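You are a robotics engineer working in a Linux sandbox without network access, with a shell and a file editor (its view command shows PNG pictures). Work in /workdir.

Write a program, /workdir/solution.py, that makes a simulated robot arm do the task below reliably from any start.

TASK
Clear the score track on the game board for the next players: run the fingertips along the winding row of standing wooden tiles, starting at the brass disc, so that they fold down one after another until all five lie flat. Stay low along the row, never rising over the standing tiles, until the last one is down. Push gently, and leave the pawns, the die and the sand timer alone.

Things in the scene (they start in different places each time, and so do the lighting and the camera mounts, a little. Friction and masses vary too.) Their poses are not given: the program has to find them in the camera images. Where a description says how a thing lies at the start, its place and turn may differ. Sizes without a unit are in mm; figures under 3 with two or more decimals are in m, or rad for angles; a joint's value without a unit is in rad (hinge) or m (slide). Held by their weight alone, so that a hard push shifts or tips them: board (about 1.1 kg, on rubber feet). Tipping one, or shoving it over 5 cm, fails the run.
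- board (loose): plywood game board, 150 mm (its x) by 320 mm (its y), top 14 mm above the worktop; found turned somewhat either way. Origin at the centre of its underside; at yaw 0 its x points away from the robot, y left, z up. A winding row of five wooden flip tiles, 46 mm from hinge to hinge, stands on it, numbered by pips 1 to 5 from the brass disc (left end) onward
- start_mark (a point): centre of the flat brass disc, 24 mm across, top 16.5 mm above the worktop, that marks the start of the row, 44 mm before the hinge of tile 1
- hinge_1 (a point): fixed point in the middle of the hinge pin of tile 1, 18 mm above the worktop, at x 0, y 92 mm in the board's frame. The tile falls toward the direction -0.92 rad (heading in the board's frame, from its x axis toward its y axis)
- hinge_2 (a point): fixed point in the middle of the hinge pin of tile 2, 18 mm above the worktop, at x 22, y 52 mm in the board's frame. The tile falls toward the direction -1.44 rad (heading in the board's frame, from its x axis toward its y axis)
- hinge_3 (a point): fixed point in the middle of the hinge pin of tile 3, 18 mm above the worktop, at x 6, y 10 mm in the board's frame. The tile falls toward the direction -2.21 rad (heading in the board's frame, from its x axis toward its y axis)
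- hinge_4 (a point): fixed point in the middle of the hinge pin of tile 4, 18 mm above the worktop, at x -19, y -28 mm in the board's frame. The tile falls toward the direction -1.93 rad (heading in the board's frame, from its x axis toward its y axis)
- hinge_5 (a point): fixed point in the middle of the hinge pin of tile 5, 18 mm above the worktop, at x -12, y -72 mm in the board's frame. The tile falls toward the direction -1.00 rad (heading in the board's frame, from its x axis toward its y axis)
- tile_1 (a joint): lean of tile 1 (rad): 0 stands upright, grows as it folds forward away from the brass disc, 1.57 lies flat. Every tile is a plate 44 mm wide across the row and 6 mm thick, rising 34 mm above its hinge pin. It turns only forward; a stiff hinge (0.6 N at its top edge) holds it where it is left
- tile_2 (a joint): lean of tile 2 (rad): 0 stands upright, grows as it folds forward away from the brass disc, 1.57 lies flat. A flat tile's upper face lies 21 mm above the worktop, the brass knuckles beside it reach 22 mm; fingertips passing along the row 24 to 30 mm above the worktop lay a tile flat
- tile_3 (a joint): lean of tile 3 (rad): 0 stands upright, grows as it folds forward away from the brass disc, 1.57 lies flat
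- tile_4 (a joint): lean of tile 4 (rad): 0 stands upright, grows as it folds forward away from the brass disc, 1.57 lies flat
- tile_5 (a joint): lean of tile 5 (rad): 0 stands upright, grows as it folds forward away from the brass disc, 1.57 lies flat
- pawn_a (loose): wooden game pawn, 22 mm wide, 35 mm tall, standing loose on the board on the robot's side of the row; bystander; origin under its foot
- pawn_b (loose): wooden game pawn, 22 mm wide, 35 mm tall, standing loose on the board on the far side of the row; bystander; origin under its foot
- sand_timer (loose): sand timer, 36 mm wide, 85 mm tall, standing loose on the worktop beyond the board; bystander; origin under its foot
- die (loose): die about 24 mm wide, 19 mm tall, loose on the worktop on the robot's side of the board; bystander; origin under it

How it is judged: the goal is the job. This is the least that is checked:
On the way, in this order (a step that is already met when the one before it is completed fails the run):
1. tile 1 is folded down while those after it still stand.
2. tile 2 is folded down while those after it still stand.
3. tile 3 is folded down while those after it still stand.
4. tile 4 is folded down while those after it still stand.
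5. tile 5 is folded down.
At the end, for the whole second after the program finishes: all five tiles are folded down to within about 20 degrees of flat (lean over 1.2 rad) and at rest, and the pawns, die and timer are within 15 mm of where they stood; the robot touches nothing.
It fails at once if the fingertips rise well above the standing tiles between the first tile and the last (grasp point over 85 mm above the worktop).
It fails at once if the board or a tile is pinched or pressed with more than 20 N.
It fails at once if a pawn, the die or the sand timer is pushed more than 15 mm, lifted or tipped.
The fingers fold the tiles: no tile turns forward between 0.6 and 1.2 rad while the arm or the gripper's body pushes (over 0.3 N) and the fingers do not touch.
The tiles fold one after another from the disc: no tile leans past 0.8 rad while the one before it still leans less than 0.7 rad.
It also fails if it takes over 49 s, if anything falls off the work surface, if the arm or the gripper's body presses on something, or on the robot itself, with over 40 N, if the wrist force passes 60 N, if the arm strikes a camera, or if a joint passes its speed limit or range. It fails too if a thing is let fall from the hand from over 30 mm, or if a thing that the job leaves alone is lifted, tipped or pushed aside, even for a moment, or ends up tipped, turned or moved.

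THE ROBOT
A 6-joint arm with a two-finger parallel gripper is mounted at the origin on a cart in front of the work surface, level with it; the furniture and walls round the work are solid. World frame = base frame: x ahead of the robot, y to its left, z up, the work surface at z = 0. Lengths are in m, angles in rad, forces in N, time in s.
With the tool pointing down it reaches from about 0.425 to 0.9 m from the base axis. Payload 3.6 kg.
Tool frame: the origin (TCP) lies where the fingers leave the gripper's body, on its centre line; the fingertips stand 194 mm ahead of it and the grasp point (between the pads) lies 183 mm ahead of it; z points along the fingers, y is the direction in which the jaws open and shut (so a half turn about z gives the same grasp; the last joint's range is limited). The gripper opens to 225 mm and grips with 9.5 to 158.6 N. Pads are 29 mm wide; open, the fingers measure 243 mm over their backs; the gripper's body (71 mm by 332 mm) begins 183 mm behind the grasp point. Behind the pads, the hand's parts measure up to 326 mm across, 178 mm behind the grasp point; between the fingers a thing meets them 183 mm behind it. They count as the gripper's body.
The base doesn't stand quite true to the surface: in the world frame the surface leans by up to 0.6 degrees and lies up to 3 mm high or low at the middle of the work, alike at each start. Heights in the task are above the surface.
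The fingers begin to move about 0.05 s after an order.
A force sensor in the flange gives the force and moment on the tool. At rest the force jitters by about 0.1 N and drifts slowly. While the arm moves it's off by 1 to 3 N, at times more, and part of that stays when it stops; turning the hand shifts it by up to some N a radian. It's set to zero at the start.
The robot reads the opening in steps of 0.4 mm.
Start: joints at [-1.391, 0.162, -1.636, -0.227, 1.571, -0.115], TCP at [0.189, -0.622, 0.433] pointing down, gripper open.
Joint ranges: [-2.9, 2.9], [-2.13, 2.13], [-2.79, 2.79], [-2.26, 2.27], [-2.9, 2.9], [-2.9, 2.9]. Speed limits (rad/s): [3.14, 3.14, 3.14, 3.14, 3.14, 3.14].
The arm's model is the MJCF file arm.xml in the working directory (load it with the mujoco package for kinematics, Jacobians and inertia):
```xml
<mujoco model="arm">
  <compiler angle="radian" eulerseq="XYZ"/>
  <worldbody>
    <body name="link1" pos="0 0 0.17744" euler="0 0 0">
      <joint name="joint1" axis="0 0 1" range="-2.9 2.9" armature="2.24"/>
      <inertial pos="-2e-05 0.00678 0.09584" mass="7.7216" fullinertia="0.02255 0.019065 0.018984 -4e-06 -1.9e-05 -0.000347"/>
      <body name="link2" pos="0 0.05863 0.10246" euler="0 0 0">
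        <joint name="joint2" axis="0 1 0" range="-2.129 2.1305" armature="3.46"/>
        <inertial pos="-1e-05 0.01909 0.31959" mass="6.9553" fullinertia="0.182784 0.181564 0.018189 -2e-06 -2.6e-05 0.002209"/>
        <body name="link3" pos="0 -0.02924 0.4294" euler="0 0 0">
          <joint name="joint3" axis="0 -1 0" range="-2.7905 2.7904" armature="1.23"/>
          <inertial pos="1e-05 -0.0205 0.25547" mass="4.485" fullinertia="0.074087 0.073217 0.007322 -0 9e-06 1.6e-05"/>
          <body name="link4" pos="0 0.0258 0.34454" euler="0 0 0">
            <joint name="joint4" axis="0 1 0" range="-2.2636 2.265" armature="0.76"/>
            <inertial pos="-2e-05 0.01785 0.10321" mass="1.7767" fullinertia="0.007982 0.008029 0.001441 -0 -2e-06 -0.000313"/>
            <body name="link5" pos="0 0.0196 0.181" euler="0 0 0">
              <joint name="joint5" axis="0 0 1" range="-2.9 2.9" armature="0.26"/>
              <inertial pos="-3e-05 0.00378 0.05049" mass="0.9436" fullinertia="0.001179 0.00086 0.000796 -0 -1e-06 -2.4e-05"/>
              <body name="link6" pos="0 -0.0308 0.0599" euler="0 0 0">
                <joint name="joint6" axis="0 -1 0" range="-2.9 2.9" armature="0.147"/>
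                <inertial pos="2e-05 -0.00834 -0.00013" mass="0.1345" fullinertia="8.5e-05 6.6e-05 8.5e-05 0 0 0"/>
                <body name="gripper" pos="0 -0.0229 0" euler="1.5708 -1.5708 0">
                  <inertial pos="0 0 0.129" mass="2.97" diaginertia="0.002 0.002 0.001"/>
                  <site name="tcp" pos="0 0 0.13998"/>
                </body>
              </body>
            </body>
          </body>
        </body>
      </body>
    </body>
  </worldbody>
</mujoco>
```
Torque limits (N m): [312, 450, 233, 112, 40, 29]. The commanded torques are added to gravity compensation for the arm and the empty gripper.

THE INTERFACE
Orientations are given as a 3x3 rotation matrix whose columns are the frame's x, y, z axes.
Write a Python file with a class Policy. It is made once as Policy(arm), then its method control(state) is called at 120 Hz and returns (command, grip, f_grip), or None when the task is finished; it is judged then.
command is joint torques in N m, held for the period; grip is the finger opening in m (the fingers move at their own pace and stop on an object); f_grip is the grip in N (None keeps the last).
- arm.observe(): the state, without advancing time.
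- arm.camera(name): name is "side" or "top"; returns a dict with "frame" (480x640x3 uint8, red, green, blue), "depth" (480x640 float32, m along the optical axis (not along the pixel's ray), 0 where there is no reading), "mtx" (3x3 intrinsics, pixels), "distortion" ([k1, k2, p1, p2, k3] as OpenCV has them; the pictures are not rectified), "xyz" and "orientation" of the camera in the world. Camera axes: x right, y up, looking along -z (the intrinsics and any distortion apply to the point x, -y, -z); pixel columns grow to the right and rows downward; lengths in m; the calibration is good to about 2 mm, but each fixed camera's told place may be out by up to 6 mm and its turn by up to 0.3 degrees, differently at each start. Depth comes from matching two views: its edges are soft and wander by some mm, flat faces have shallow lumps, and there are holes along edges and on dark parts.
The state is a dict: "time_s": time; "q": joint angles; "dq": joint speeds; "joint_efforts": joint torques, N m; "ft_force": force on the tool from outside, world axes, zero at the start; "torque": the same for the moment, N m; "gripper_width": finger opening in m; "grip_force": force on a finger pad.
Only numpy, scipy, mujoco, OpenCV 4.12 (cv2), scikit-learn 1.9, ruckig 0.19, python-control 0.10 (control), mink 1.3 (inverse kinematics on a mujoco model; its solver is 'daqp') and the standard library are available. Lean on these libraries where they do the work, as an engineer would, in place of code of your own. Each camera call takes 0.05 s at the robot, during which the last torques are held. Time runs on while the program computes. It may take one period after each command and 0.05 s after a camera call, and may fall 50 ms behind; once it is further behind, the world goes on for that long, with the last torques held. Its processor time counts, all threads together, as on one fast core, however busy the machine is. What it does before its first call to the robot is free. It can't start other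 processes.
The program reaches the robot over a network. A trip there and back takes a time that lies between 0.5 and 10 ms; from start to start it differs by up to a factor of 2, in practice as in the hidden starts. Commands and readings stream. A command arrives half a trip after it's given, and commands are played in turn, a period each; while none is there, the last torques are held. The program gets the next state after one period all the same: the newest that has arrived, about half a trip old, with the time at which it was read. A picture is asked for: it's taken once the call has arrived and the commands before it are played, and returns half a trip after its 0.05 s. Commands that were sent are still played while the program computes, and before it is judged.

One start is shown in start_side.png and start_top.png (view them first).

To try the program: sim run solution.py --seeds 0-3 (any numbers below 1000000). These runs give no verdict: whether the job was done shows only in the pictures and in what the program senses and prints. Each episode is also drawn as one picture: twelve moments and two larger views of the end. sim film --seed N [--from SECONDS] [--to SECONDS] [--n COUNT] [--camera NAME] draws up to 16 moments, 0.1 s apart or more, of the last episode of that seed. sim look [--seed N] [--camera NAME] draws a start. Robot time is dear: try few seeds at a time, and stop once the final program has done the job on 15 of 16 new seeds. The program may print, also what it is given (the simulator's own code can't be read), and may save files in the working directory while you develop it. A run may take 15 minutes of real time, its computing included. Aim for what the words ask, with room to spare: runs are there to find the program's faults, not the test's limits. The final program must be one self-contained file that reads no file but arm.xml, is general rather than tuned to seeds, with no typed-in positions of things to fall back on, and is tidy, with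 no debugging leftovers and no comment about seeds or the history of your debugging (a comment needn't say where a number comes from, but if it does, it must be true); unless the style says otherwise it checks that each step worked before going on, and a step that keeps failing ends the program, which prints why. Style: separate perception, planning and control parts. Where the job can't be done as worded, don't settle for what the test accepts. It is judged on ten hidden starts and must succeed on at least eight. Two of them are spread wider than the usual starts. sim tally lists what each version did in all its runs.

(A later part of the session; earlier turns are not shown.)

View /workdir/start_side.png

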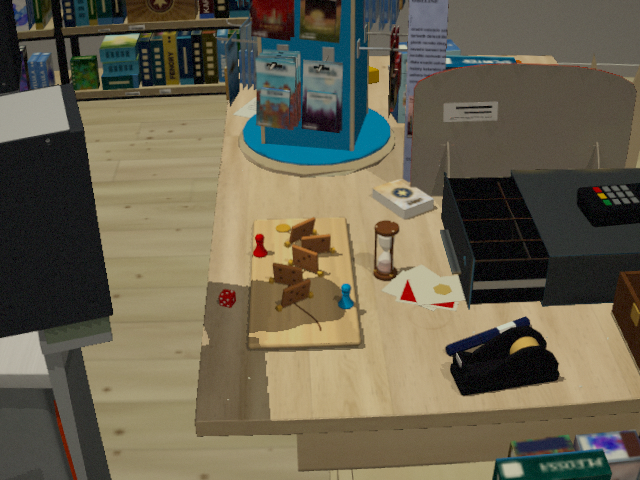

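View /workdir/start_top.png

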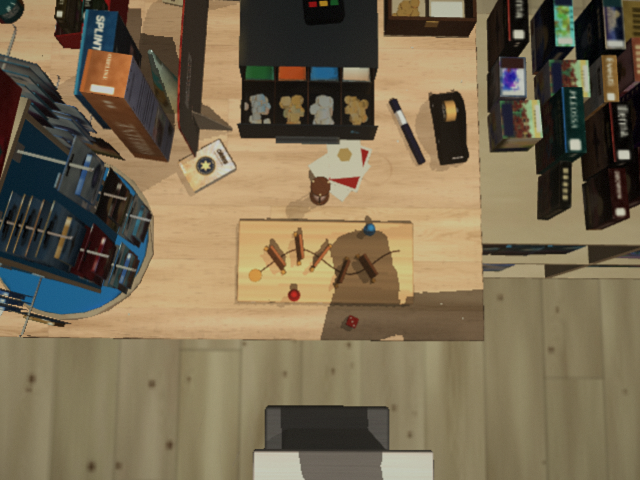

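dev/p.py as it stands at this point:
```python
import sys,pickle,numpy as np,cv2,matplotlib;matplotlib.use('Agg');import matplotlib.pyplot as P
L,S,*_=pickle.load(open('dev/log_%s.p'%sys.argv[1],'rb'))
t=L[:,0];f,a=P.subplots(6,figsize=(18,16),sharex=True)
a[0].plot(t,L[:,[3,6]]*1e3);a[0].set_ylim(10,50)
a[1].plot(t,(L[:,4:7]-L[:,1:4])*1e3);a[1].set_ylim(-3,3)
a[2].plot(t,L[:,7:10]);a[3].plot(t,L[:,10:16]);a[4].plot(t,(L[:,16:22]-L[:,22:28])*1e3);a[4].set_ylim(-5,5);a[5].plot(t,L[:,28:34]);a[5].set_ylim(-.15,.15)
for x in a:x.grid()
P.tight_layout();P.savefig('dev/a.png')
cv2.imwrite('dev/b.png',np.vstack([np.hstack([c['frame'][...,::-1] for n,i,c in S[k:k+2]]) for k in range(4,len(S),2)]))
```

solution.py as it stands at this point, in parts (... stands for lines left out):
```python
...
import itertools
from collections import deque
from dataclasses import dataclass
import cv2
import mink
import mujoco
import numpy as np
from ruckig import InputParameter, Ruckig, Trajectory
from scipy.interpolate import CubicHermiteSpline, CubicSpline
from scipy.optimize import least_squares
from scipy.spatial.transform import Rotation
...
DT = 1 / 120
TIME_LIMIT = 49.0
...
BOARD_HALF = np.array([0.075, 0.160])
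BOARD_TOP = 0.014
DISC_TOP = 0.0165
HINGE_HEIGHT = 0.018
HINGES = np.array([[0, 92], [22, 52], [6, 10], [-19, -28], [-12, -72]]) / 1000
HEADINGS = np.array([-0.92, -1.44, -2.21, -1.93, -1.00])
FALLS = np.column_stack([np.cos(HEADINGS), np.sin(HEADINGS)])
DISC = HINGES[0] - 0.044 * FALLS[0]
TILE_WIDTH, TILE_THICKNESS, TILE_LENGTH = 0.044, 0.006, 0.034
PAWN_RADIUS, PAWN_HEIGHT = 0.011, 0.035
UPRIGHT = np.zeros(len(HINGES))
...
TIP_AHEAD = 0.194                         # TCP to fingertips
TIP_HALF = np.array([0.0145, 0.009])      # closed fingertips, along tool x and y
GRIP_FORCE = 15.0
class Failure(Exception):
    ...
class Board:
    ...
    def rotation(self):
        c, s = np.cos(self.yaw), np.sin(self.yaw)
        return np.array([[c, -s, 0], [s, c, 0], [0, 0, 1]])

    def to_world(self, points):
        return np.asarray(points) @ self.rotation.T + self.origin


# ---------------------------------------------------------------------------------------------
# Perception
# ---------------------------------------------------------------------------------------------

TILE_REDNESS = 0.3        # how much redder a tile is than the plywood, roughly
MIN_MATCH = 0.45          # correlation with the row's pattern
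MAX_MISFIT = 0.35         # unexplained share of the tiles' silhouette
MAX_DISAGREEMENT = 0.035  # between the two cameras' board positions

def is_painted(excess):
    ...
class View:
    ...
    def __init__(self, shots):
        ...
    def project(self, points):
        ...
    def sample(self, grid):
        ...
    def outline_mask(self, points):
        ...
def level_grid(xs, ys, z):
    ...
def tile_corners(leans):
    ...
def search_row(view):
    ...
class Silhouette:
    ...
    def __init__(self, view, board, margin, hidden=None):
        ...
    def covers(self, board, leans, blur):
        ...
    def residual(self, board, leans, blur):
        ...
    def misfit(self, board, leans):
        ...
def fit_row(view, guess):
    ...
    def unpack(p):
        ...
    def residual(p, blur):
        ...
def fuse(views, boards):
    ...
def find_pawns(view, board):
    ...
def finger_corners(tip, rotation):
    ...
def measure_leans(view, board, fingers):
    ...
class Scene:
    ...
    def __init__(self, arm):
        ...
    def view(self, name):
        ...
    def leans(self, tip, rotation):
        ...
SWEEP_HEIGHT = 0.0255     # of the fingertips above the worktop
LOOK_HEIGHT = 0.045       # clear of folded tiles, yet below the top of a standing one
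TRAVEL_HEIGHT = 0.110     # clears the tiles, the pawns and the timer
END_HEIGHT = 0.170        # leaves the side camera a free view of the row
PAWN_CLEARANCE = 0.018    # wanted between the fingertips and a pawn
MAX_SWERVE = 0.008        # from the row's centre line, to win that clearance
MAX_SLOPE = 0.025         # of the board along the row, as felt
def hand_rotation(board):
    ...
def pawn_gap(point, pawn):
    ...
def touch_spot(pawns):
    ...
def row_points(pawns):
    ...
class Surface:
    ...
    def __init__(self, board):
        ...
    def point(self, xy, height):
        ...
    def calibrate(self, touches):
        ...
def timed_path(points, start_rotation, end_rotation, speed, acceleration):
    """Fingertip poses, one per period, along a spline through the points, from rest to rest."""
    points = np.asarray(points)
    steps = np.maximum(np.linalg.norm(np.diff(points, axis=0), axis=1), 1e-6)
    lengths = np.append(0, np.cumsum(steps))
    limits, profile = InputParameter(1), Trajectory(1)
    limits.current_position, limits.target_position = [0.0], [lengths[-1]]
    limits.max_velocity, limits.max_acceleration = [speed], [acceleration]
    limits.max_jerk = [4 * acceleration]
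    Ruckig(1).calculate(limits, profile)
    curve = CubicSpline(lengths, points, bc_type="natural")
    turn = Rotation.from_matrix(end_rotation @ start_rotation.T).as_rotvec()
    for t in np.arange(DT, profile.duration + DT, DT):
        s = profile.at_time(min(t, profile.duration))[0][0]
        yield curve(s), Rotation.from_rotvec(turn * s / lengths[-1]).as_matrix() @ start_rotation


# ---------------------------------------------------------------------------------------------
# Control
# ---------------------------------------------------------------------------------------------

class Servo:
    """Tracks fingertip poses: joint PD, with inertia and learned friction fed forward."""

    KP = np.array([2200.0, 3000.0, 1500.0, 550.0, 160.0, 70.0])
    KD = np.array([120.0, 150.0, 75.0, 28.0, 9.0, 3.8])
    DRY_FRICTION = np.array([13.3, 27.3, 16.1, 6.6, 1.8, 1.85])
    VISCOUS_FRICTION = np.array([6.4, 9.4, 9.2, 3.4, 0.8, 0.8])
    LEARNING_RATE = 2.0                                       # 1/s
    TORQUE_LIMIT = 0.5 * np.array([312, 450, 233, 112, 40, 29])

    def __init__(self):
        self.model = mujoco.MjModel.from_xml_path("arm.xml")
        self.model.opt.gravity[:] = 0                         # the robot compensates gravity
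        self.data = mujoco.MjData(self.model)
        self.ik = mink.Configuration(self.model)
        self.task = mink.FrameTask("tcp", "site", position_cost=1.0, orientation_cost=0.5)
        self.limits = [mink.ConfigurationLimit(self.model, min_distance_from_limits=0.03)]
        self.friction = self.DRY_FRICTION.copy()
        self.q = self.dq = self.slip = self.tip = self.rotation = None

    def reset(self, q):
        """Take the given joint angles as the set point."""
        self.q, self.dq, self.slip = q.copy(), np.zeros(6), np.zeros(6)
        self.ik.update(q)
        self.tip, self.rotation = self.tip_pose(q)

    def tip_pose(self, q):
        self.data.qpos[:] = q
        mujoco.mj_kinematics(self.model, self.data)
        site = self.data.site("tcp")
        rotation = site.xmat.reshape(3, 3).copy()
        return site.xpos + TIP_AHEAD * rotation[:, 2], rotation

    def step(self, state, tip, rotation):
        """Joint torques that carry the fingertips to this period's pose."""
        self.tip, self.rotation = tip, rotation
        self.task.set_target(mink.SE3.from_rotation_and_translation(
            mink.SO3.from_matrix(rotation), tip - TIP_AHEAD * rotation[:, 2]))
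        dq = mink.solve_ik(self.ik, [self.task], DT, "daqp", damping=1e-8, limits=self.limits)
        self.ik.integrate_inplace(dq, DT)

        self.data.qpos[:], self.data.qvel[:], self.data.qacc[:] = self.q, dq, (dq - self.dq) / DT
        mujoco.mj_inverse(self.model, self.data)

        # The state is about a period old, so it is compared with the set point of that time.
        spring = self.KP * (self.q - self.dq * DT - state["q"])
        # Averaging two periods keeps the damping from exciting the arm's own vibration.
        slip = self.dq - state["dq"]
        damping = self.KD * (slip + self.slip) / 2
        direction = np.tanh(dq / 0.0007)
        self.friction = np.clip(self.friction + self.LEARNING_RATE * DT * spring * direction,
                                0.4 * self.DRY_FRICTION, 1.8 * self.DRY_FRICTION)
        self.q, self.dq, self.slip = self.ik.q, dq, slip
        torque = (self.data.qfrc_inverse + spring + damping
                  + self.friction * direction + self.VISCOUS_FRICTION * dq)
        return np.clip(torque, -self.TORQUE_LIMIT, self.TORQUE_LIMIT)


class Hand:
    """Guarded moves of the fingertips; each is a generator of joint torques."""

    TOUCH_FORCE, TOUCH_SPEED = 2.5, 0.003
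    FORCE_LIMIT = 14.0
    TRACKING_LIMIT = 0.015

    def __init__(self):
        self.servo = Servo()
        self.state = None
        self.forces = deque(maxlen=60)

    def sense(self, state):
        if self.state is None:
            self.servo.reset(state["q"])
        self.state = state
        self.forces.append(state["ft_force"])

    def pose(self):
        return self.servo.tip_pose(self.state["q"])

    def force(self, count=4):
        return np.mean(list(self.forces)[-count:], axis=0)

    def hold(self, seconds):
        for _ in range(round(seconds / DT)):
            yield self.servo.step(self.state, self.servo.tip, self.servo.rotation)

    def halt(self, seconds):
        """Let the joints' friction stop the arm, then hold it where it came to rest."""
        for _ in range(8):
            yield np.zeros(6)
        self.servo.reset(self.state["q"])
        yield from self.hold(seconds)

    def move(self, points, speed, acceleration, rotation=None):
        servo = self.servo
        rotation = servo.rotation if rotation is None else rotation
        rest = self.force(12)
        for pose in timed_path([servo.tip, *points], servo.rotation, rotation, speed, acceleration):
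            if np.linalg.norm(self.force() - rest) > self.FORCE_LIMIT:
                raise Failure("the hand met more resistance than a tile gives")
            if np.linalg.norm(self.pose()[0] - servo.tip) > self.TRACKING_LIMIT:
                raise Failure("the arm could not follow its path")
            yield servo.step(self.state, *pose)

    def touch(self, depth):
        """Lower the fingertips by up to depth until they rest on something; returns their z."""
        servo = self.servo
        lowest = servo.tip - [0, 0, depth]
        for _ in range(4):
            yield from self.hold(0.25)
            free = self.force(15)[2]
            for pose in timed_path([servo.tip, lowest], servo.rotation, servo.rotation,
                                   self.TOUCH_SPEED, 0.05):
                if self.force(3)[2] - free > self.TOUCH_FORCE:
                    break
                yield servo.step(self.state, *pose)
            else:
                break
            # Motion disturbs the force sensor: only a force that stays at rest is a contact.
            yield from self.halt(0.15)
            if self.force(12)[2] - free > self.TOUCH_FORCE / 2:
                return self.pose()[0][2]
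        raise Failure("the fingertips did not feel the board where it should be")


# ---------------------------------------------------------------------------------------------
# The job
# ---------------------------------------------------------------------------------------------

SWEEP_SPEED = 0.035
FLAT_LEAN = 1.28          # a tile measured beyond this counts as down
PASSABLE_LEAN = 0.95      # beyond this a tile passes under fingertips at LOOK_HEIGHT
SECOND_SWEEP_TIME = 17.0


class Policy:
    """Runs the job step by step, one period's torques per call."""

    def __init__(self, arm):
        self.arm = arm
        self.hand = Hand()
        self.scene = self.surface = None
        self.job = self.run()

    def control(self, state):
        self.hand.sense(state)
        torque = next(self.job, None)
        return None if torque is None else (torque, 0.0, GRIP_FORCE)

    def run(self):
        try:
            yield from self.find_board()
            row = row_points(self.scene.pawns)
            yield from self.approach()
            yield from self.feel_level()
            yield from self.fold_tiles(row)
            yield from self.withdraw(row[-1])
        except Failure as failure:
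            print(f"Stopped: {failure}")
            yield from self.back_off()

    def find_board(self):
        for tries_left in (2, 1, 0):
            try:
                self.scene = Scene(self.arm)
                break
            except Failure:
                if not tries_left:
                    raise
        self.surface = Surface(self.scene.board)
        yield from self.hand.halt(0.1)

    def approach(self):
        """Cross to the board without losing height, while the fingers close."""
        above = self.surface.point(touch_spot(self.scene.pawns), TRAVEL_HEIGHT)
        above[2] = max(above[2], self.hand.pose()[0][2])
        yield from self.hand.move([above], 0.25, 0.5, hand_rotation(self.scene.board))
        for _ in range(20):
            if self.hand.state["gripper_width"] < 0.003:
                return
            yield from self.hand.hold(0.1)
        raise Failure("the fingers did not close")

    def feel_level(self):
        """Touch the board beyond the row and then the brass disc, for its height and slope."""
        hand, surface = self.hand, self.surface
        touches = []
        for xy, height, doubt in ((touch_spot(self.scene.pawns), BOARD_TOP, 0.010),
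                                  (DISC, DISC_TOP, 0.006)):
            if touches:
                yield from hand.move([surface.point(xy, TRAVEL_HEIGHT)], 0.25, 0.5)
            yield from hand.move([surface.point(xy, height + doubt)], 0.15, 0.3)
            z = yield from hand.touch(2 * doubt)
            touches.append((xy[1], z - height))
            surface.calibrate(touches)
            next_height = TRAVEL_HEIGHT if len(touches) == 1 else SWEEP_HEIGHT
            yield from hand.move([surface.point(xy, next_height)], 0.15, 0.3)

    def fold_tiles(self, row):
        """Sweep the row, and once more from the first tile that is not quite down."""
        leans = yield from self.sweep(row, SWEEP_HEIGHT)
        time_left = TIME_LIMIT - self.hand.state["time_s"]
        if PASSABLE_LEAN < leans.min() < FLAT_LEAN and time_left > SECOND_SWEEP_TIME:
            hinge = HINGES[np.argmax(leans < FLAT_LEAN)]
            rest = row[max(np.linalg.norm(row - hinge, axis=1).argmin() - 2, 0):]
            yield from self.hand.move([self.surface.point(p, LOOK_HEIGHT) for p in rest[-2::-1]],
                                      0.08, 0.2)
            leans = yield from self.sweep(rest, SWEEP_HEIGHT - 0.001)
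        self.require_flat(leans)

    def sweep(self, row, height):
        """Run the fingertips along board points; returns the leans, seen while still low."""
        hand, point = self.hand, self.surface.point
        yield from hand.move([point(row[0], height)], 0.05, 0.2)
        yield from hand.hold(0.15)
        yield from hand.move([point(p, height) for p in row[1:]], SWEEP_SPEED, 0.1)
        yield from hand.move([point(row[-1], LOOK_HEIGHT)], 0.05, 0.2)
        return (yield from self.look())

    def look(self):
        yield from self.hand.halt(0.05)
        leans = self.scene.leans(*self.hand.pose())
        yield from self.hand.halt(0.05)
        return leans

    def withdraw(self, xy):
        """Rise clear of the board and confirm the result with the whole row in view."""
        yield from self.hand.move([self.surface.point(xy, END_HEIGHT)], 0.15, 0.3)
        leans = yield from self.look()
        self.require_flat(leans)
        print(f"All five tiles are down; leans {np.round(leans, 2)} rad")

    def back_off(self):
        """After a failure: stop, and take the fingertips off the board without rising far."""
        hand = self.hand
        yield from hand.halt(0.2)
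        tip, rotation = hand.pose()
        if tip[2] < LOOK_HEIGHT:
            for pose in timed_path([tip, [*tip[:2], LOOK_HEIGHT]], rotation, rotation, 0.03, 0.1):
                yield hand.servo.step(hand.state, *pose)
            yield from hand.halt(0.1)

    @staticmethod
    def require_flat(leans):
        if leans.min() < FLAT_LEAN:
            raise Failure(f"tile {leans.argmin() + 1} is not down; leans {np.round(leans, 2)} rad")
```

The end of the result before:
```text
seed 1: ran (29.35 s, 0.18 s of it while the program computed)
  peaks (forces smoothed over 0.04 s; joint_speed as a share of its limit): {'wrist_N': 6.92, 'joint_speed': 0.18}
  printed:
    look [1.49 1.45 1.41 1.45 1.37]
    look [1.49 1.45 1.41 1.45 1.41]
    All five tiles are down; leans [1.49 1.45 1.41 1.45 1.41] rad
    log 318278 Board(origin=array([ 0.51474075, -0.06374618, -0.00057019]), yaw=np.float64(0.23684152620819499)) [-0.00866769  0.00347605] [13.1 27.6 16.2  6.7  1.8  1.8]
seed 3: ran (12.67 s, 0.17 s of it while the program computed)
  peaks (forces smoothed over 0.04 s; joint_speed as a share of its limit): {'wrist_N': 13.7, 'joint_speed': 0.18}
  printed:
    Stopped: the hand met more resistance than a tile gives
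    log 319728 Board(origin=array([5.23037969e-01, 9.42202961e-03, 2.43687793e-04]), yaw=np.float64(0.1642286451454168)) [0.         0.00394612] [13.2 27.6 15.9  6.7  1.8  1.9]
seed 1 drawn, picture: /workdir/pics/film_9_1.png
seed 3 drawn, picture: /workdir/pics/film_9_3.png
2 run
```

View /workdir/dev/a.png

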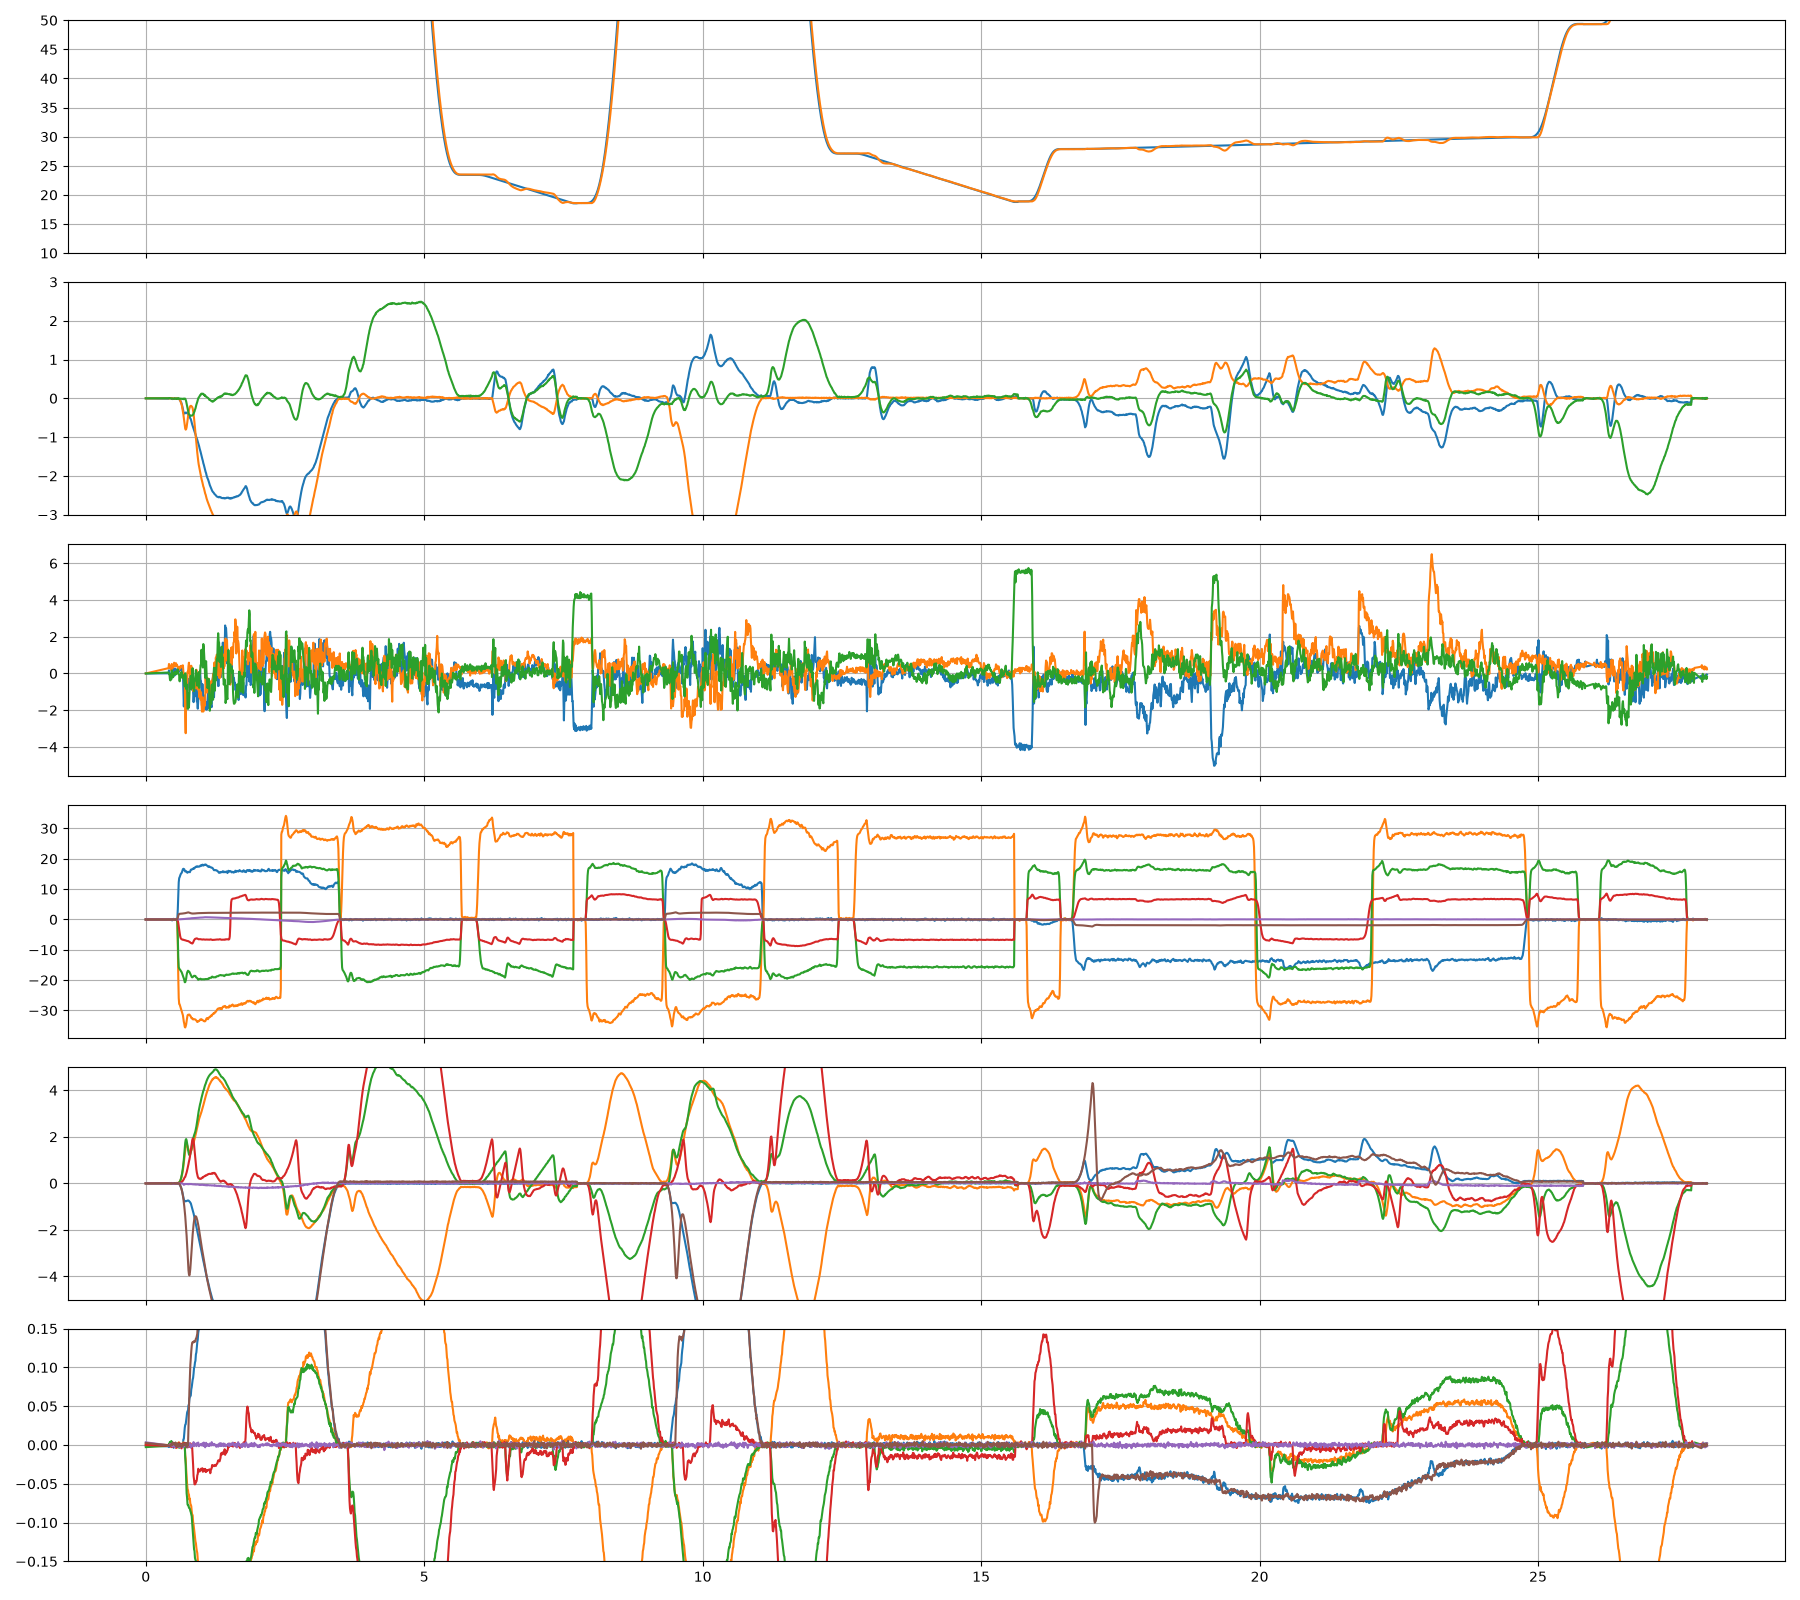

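```bash
cd /workdir; sed -i '$d' dev/p.py; python3 dev/p.py 319728
```

View /workdir/dev/a.png

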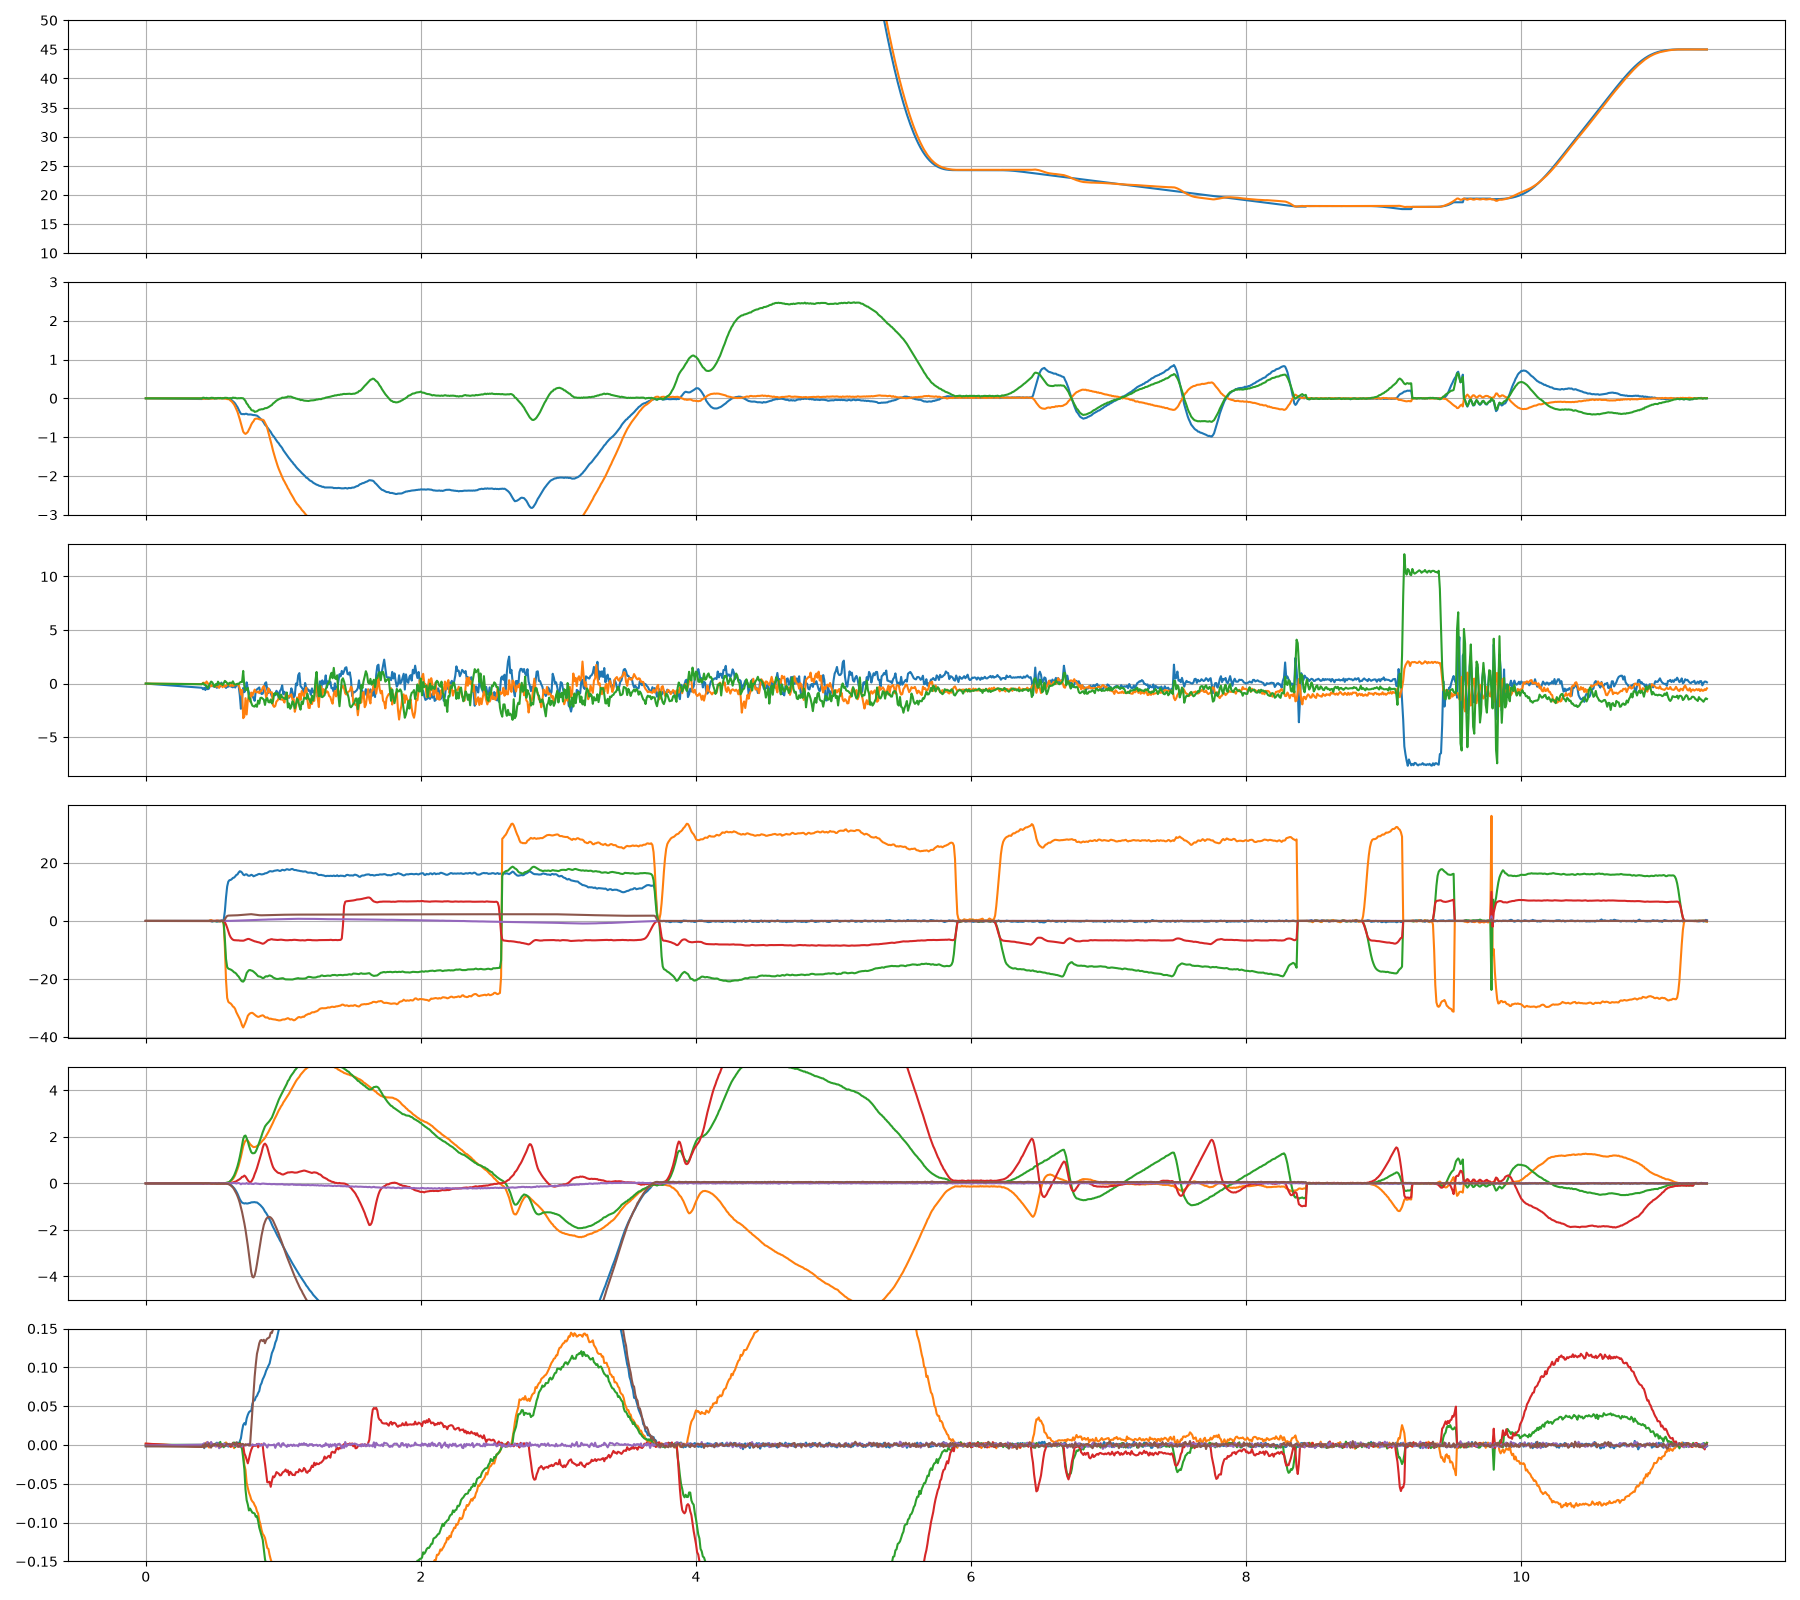

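```bash
cd /workdir; python3 - <<'E'
s=open('solution.py').read()
def rep(a,b):
    global s
    assert s.count(a)==1,a
    s=s.replace(a,b)
a=s.index("    def move(self");b=s.index("# ---------------------------------------------------------------------------------------------\n# The job")
s=s[:a]+'''    def lift(self, height):
        """Rise straight up, whatever force the fingertips are under."""
        servo = self.servo
        for pose in timed_path([servo.tip, servo.tip + [0, 0, height]], servo.rotation,
                               servo.rotation, 0.03, 0.2):
            yield servo.step(self.state, *pose)
        yield from self.hold(0.1)

    def move(self, points, speed, acceleration, rotation=None):
        """Run through the points, starting clear of everything."""
        servo = self.servo
        rotation = servo.rotation if rotation is None else rotation
        free = self.force(12)
        for pose in timed_path([servo.tip, *points], servo.rotation, rotation, speed, acceleration):
            if np.linalg.norm(self.force(4) - free) > self.FORCE_LIMIT:
                raise Failure("the hand met more resistance than a tile gives")
            if np.linalg.norm(self.pose()[0] - servo.tip) > self.TRACKING_LIMIT:
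                raise Failure("the arm could not follow its path")
            yield servo.step(self.state, *pose)

    def touch(self, depth):
        """Lower the fingertips by up to depth, touch and lift off; returns the contact's z."""
        servo = self.servo
        # A slight slant toward the base keeps the elbow turning fast enough not to stick.
        inward = -servo.tip[:2] / np.linalg.norm(servo.tip[:2])
        lowest = servo.tip + depth * np.append(0.4 * inward, -1)
        last_z = np.inf
        for _ in range(4):
            yield from self.hold(0.2)
            free = self.force(20)[2]
            for pose in timed_path([servo.tip, lowest], servo.rotation, servo.rotation,
                                   self.TOUCH_SPEED, 0.05):
                if self.force(2)[2] - free > self.TOUCH_FORCE:
                    break
                yield servo.step(self.state, *pose)
            else:
                break
            # Motion disturbs the sensor: a contact stays at rest, or recurs at the same height.
            yield from self.halt(0.1)
            z = self.pose()[0][2]
            confirmed = self.force(12)[2] - free > self.TOUCH_FORCE * 0.6 or abs(z - last_z) < 5e-4
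            yield from self.lift(0.003)
            if confirmed:
                return z
            last_z = z
        raise Failure("the fingertips did not feel the board where it should be")


'''+s[b:]
rep("2.5, 0.003","2.5, 0.004")
rep("def force(self, count=4):\n",'def force(self, count):\n        """The mean of the latest force readings."""\n')
rep("maxlen=60","maxlen=20")
a=s.index("        hand = self.hand\n        yield from hand.halt(0.2)");b=s.index("    @staticmethod")
s=s[:a]+'''        yield from self.hand.halt(0.2)
        rise = LOOK_HEIGHT - self.hand.pose()[0][2]
        if rise > 0:
            yield from self.hand.lift(rise)

'''+s[b:]
rep('''            if touches:
                yield from hand.move([surface.point(xy, TRAVEL_HEIGHT)], 0.25, 0.5)
''','''            if touches:
                yield from hand.move([surface.point(spot, TRAVEL_HEIGHT)], 0.15, 0.3)
                yield from hand.move([surface.point(xy, TRAVEL_HEIGHT)], 0.25, 0.5)
''')
rep('''        touches = []
        for xy, height, doubt in ((touch_spot(self.scene.pawns), BOARD_TOP, 0.010),
                                  (DISC, DISC_TOP, 0.006)):''','''        spot, touches = touch_spot(self.scene.pawns), []
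        for xy, height, doubt in ((spot, BOARD_TOP, 0.010), (DISC, DISC_TOP, 0.006)):''')
rep('''            next_height = TRAVEL_HEIGHT if len(touches) == 1 else SWEEP_HEIGHT
            yield from hand.move([surface.point(xy, next_height)], 0.15, 0.3)
''','')
open('solution.py','w').write(s)
E
cat solution.py dev/tail.py > dev/run.py; sim run dev/run.py --seeds 3,4,5;python3 dev/p.py 319728
```

View /workdir/dev/a.png

```text
seed 3: ran (30.13 s, 0.17 s of it while the program computed)
  peaks (forces smoothed over 0.04 s; joint_speed as a share of its limit): {'wrist_N': 6.19, 'joint_speed': 0.18}
  printed:
    look [1.49 1.45 1.41 1.41 1.33]
    look [1.49 1.45 1.41 1.41 1.33]
    All five tiles are down; leans [1.49 1.45 1.41 1.41 1.33] rad
    log 319728 Board(origin=array([5.23037969e-01, 9.42202961e-03, 2.43687793e-04]), yaw=np.float64(0.1642286451454168)) [-0.00870275  0.00291018] [13.2 27.4 16.2  6.7  1.8  1.9]
seed 4: ran (29.98 s, 0.17 s of it while the program computed)
  peaks (forces smoothed over 0.04 s; joint_speed as a share of its limit): {'wrist_N': 5.46, 'joint_speed': 0.21}
  printed:
    look [1.33 1.41 1.41 1.41 1.37]
    look [1.41 1.41 1.37 1.41 1.37]
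    All five tiles are down; leans [1.41 1.41 1.37 1.41 1.37] rad
    log 320479 Board(origin=array([ 4.73855094e-01,  1.42284627e-02, -3.17044627e-05]), yaw=np.float64(0.015321709931676697)) [-0.00817135  0.00270062] [13.3 26.8 16.2  6.7  1.8  1.9]
seed 5: ran (29.78 s, 0.18 s of it while the program computed)
  peaks (forces smoothed over 0.04 s; joint_speed as a share of its limit): {'wrist_N': 6.14, 'joint_speed': 0.28}
  printed:
    look [1.45 1.45 1.41 1.45 1.45]
    look [1.41 1.41 1.41 1.45 1.41]
    All five tiles are down; leans [1.41 1.41 1.41 1.45 1.41] rad
    log 294807 Board(origin=array([ 0.51714408, -0.05970663,  0.00082453]), yaw=np.float64(-0.4266004971630495)) [-0.0062015  0.0033353] [13.4 27.  16.2  6.7  1.8  1.9]
seed 3 drawn, picture: /workdir/pics/film_12_3.png
seed 4 drawn, picture: /workdir/pics/film_12_4.png
seed 5 drawn, picture: /workdir/pics/film_12_5.png
3 run
```

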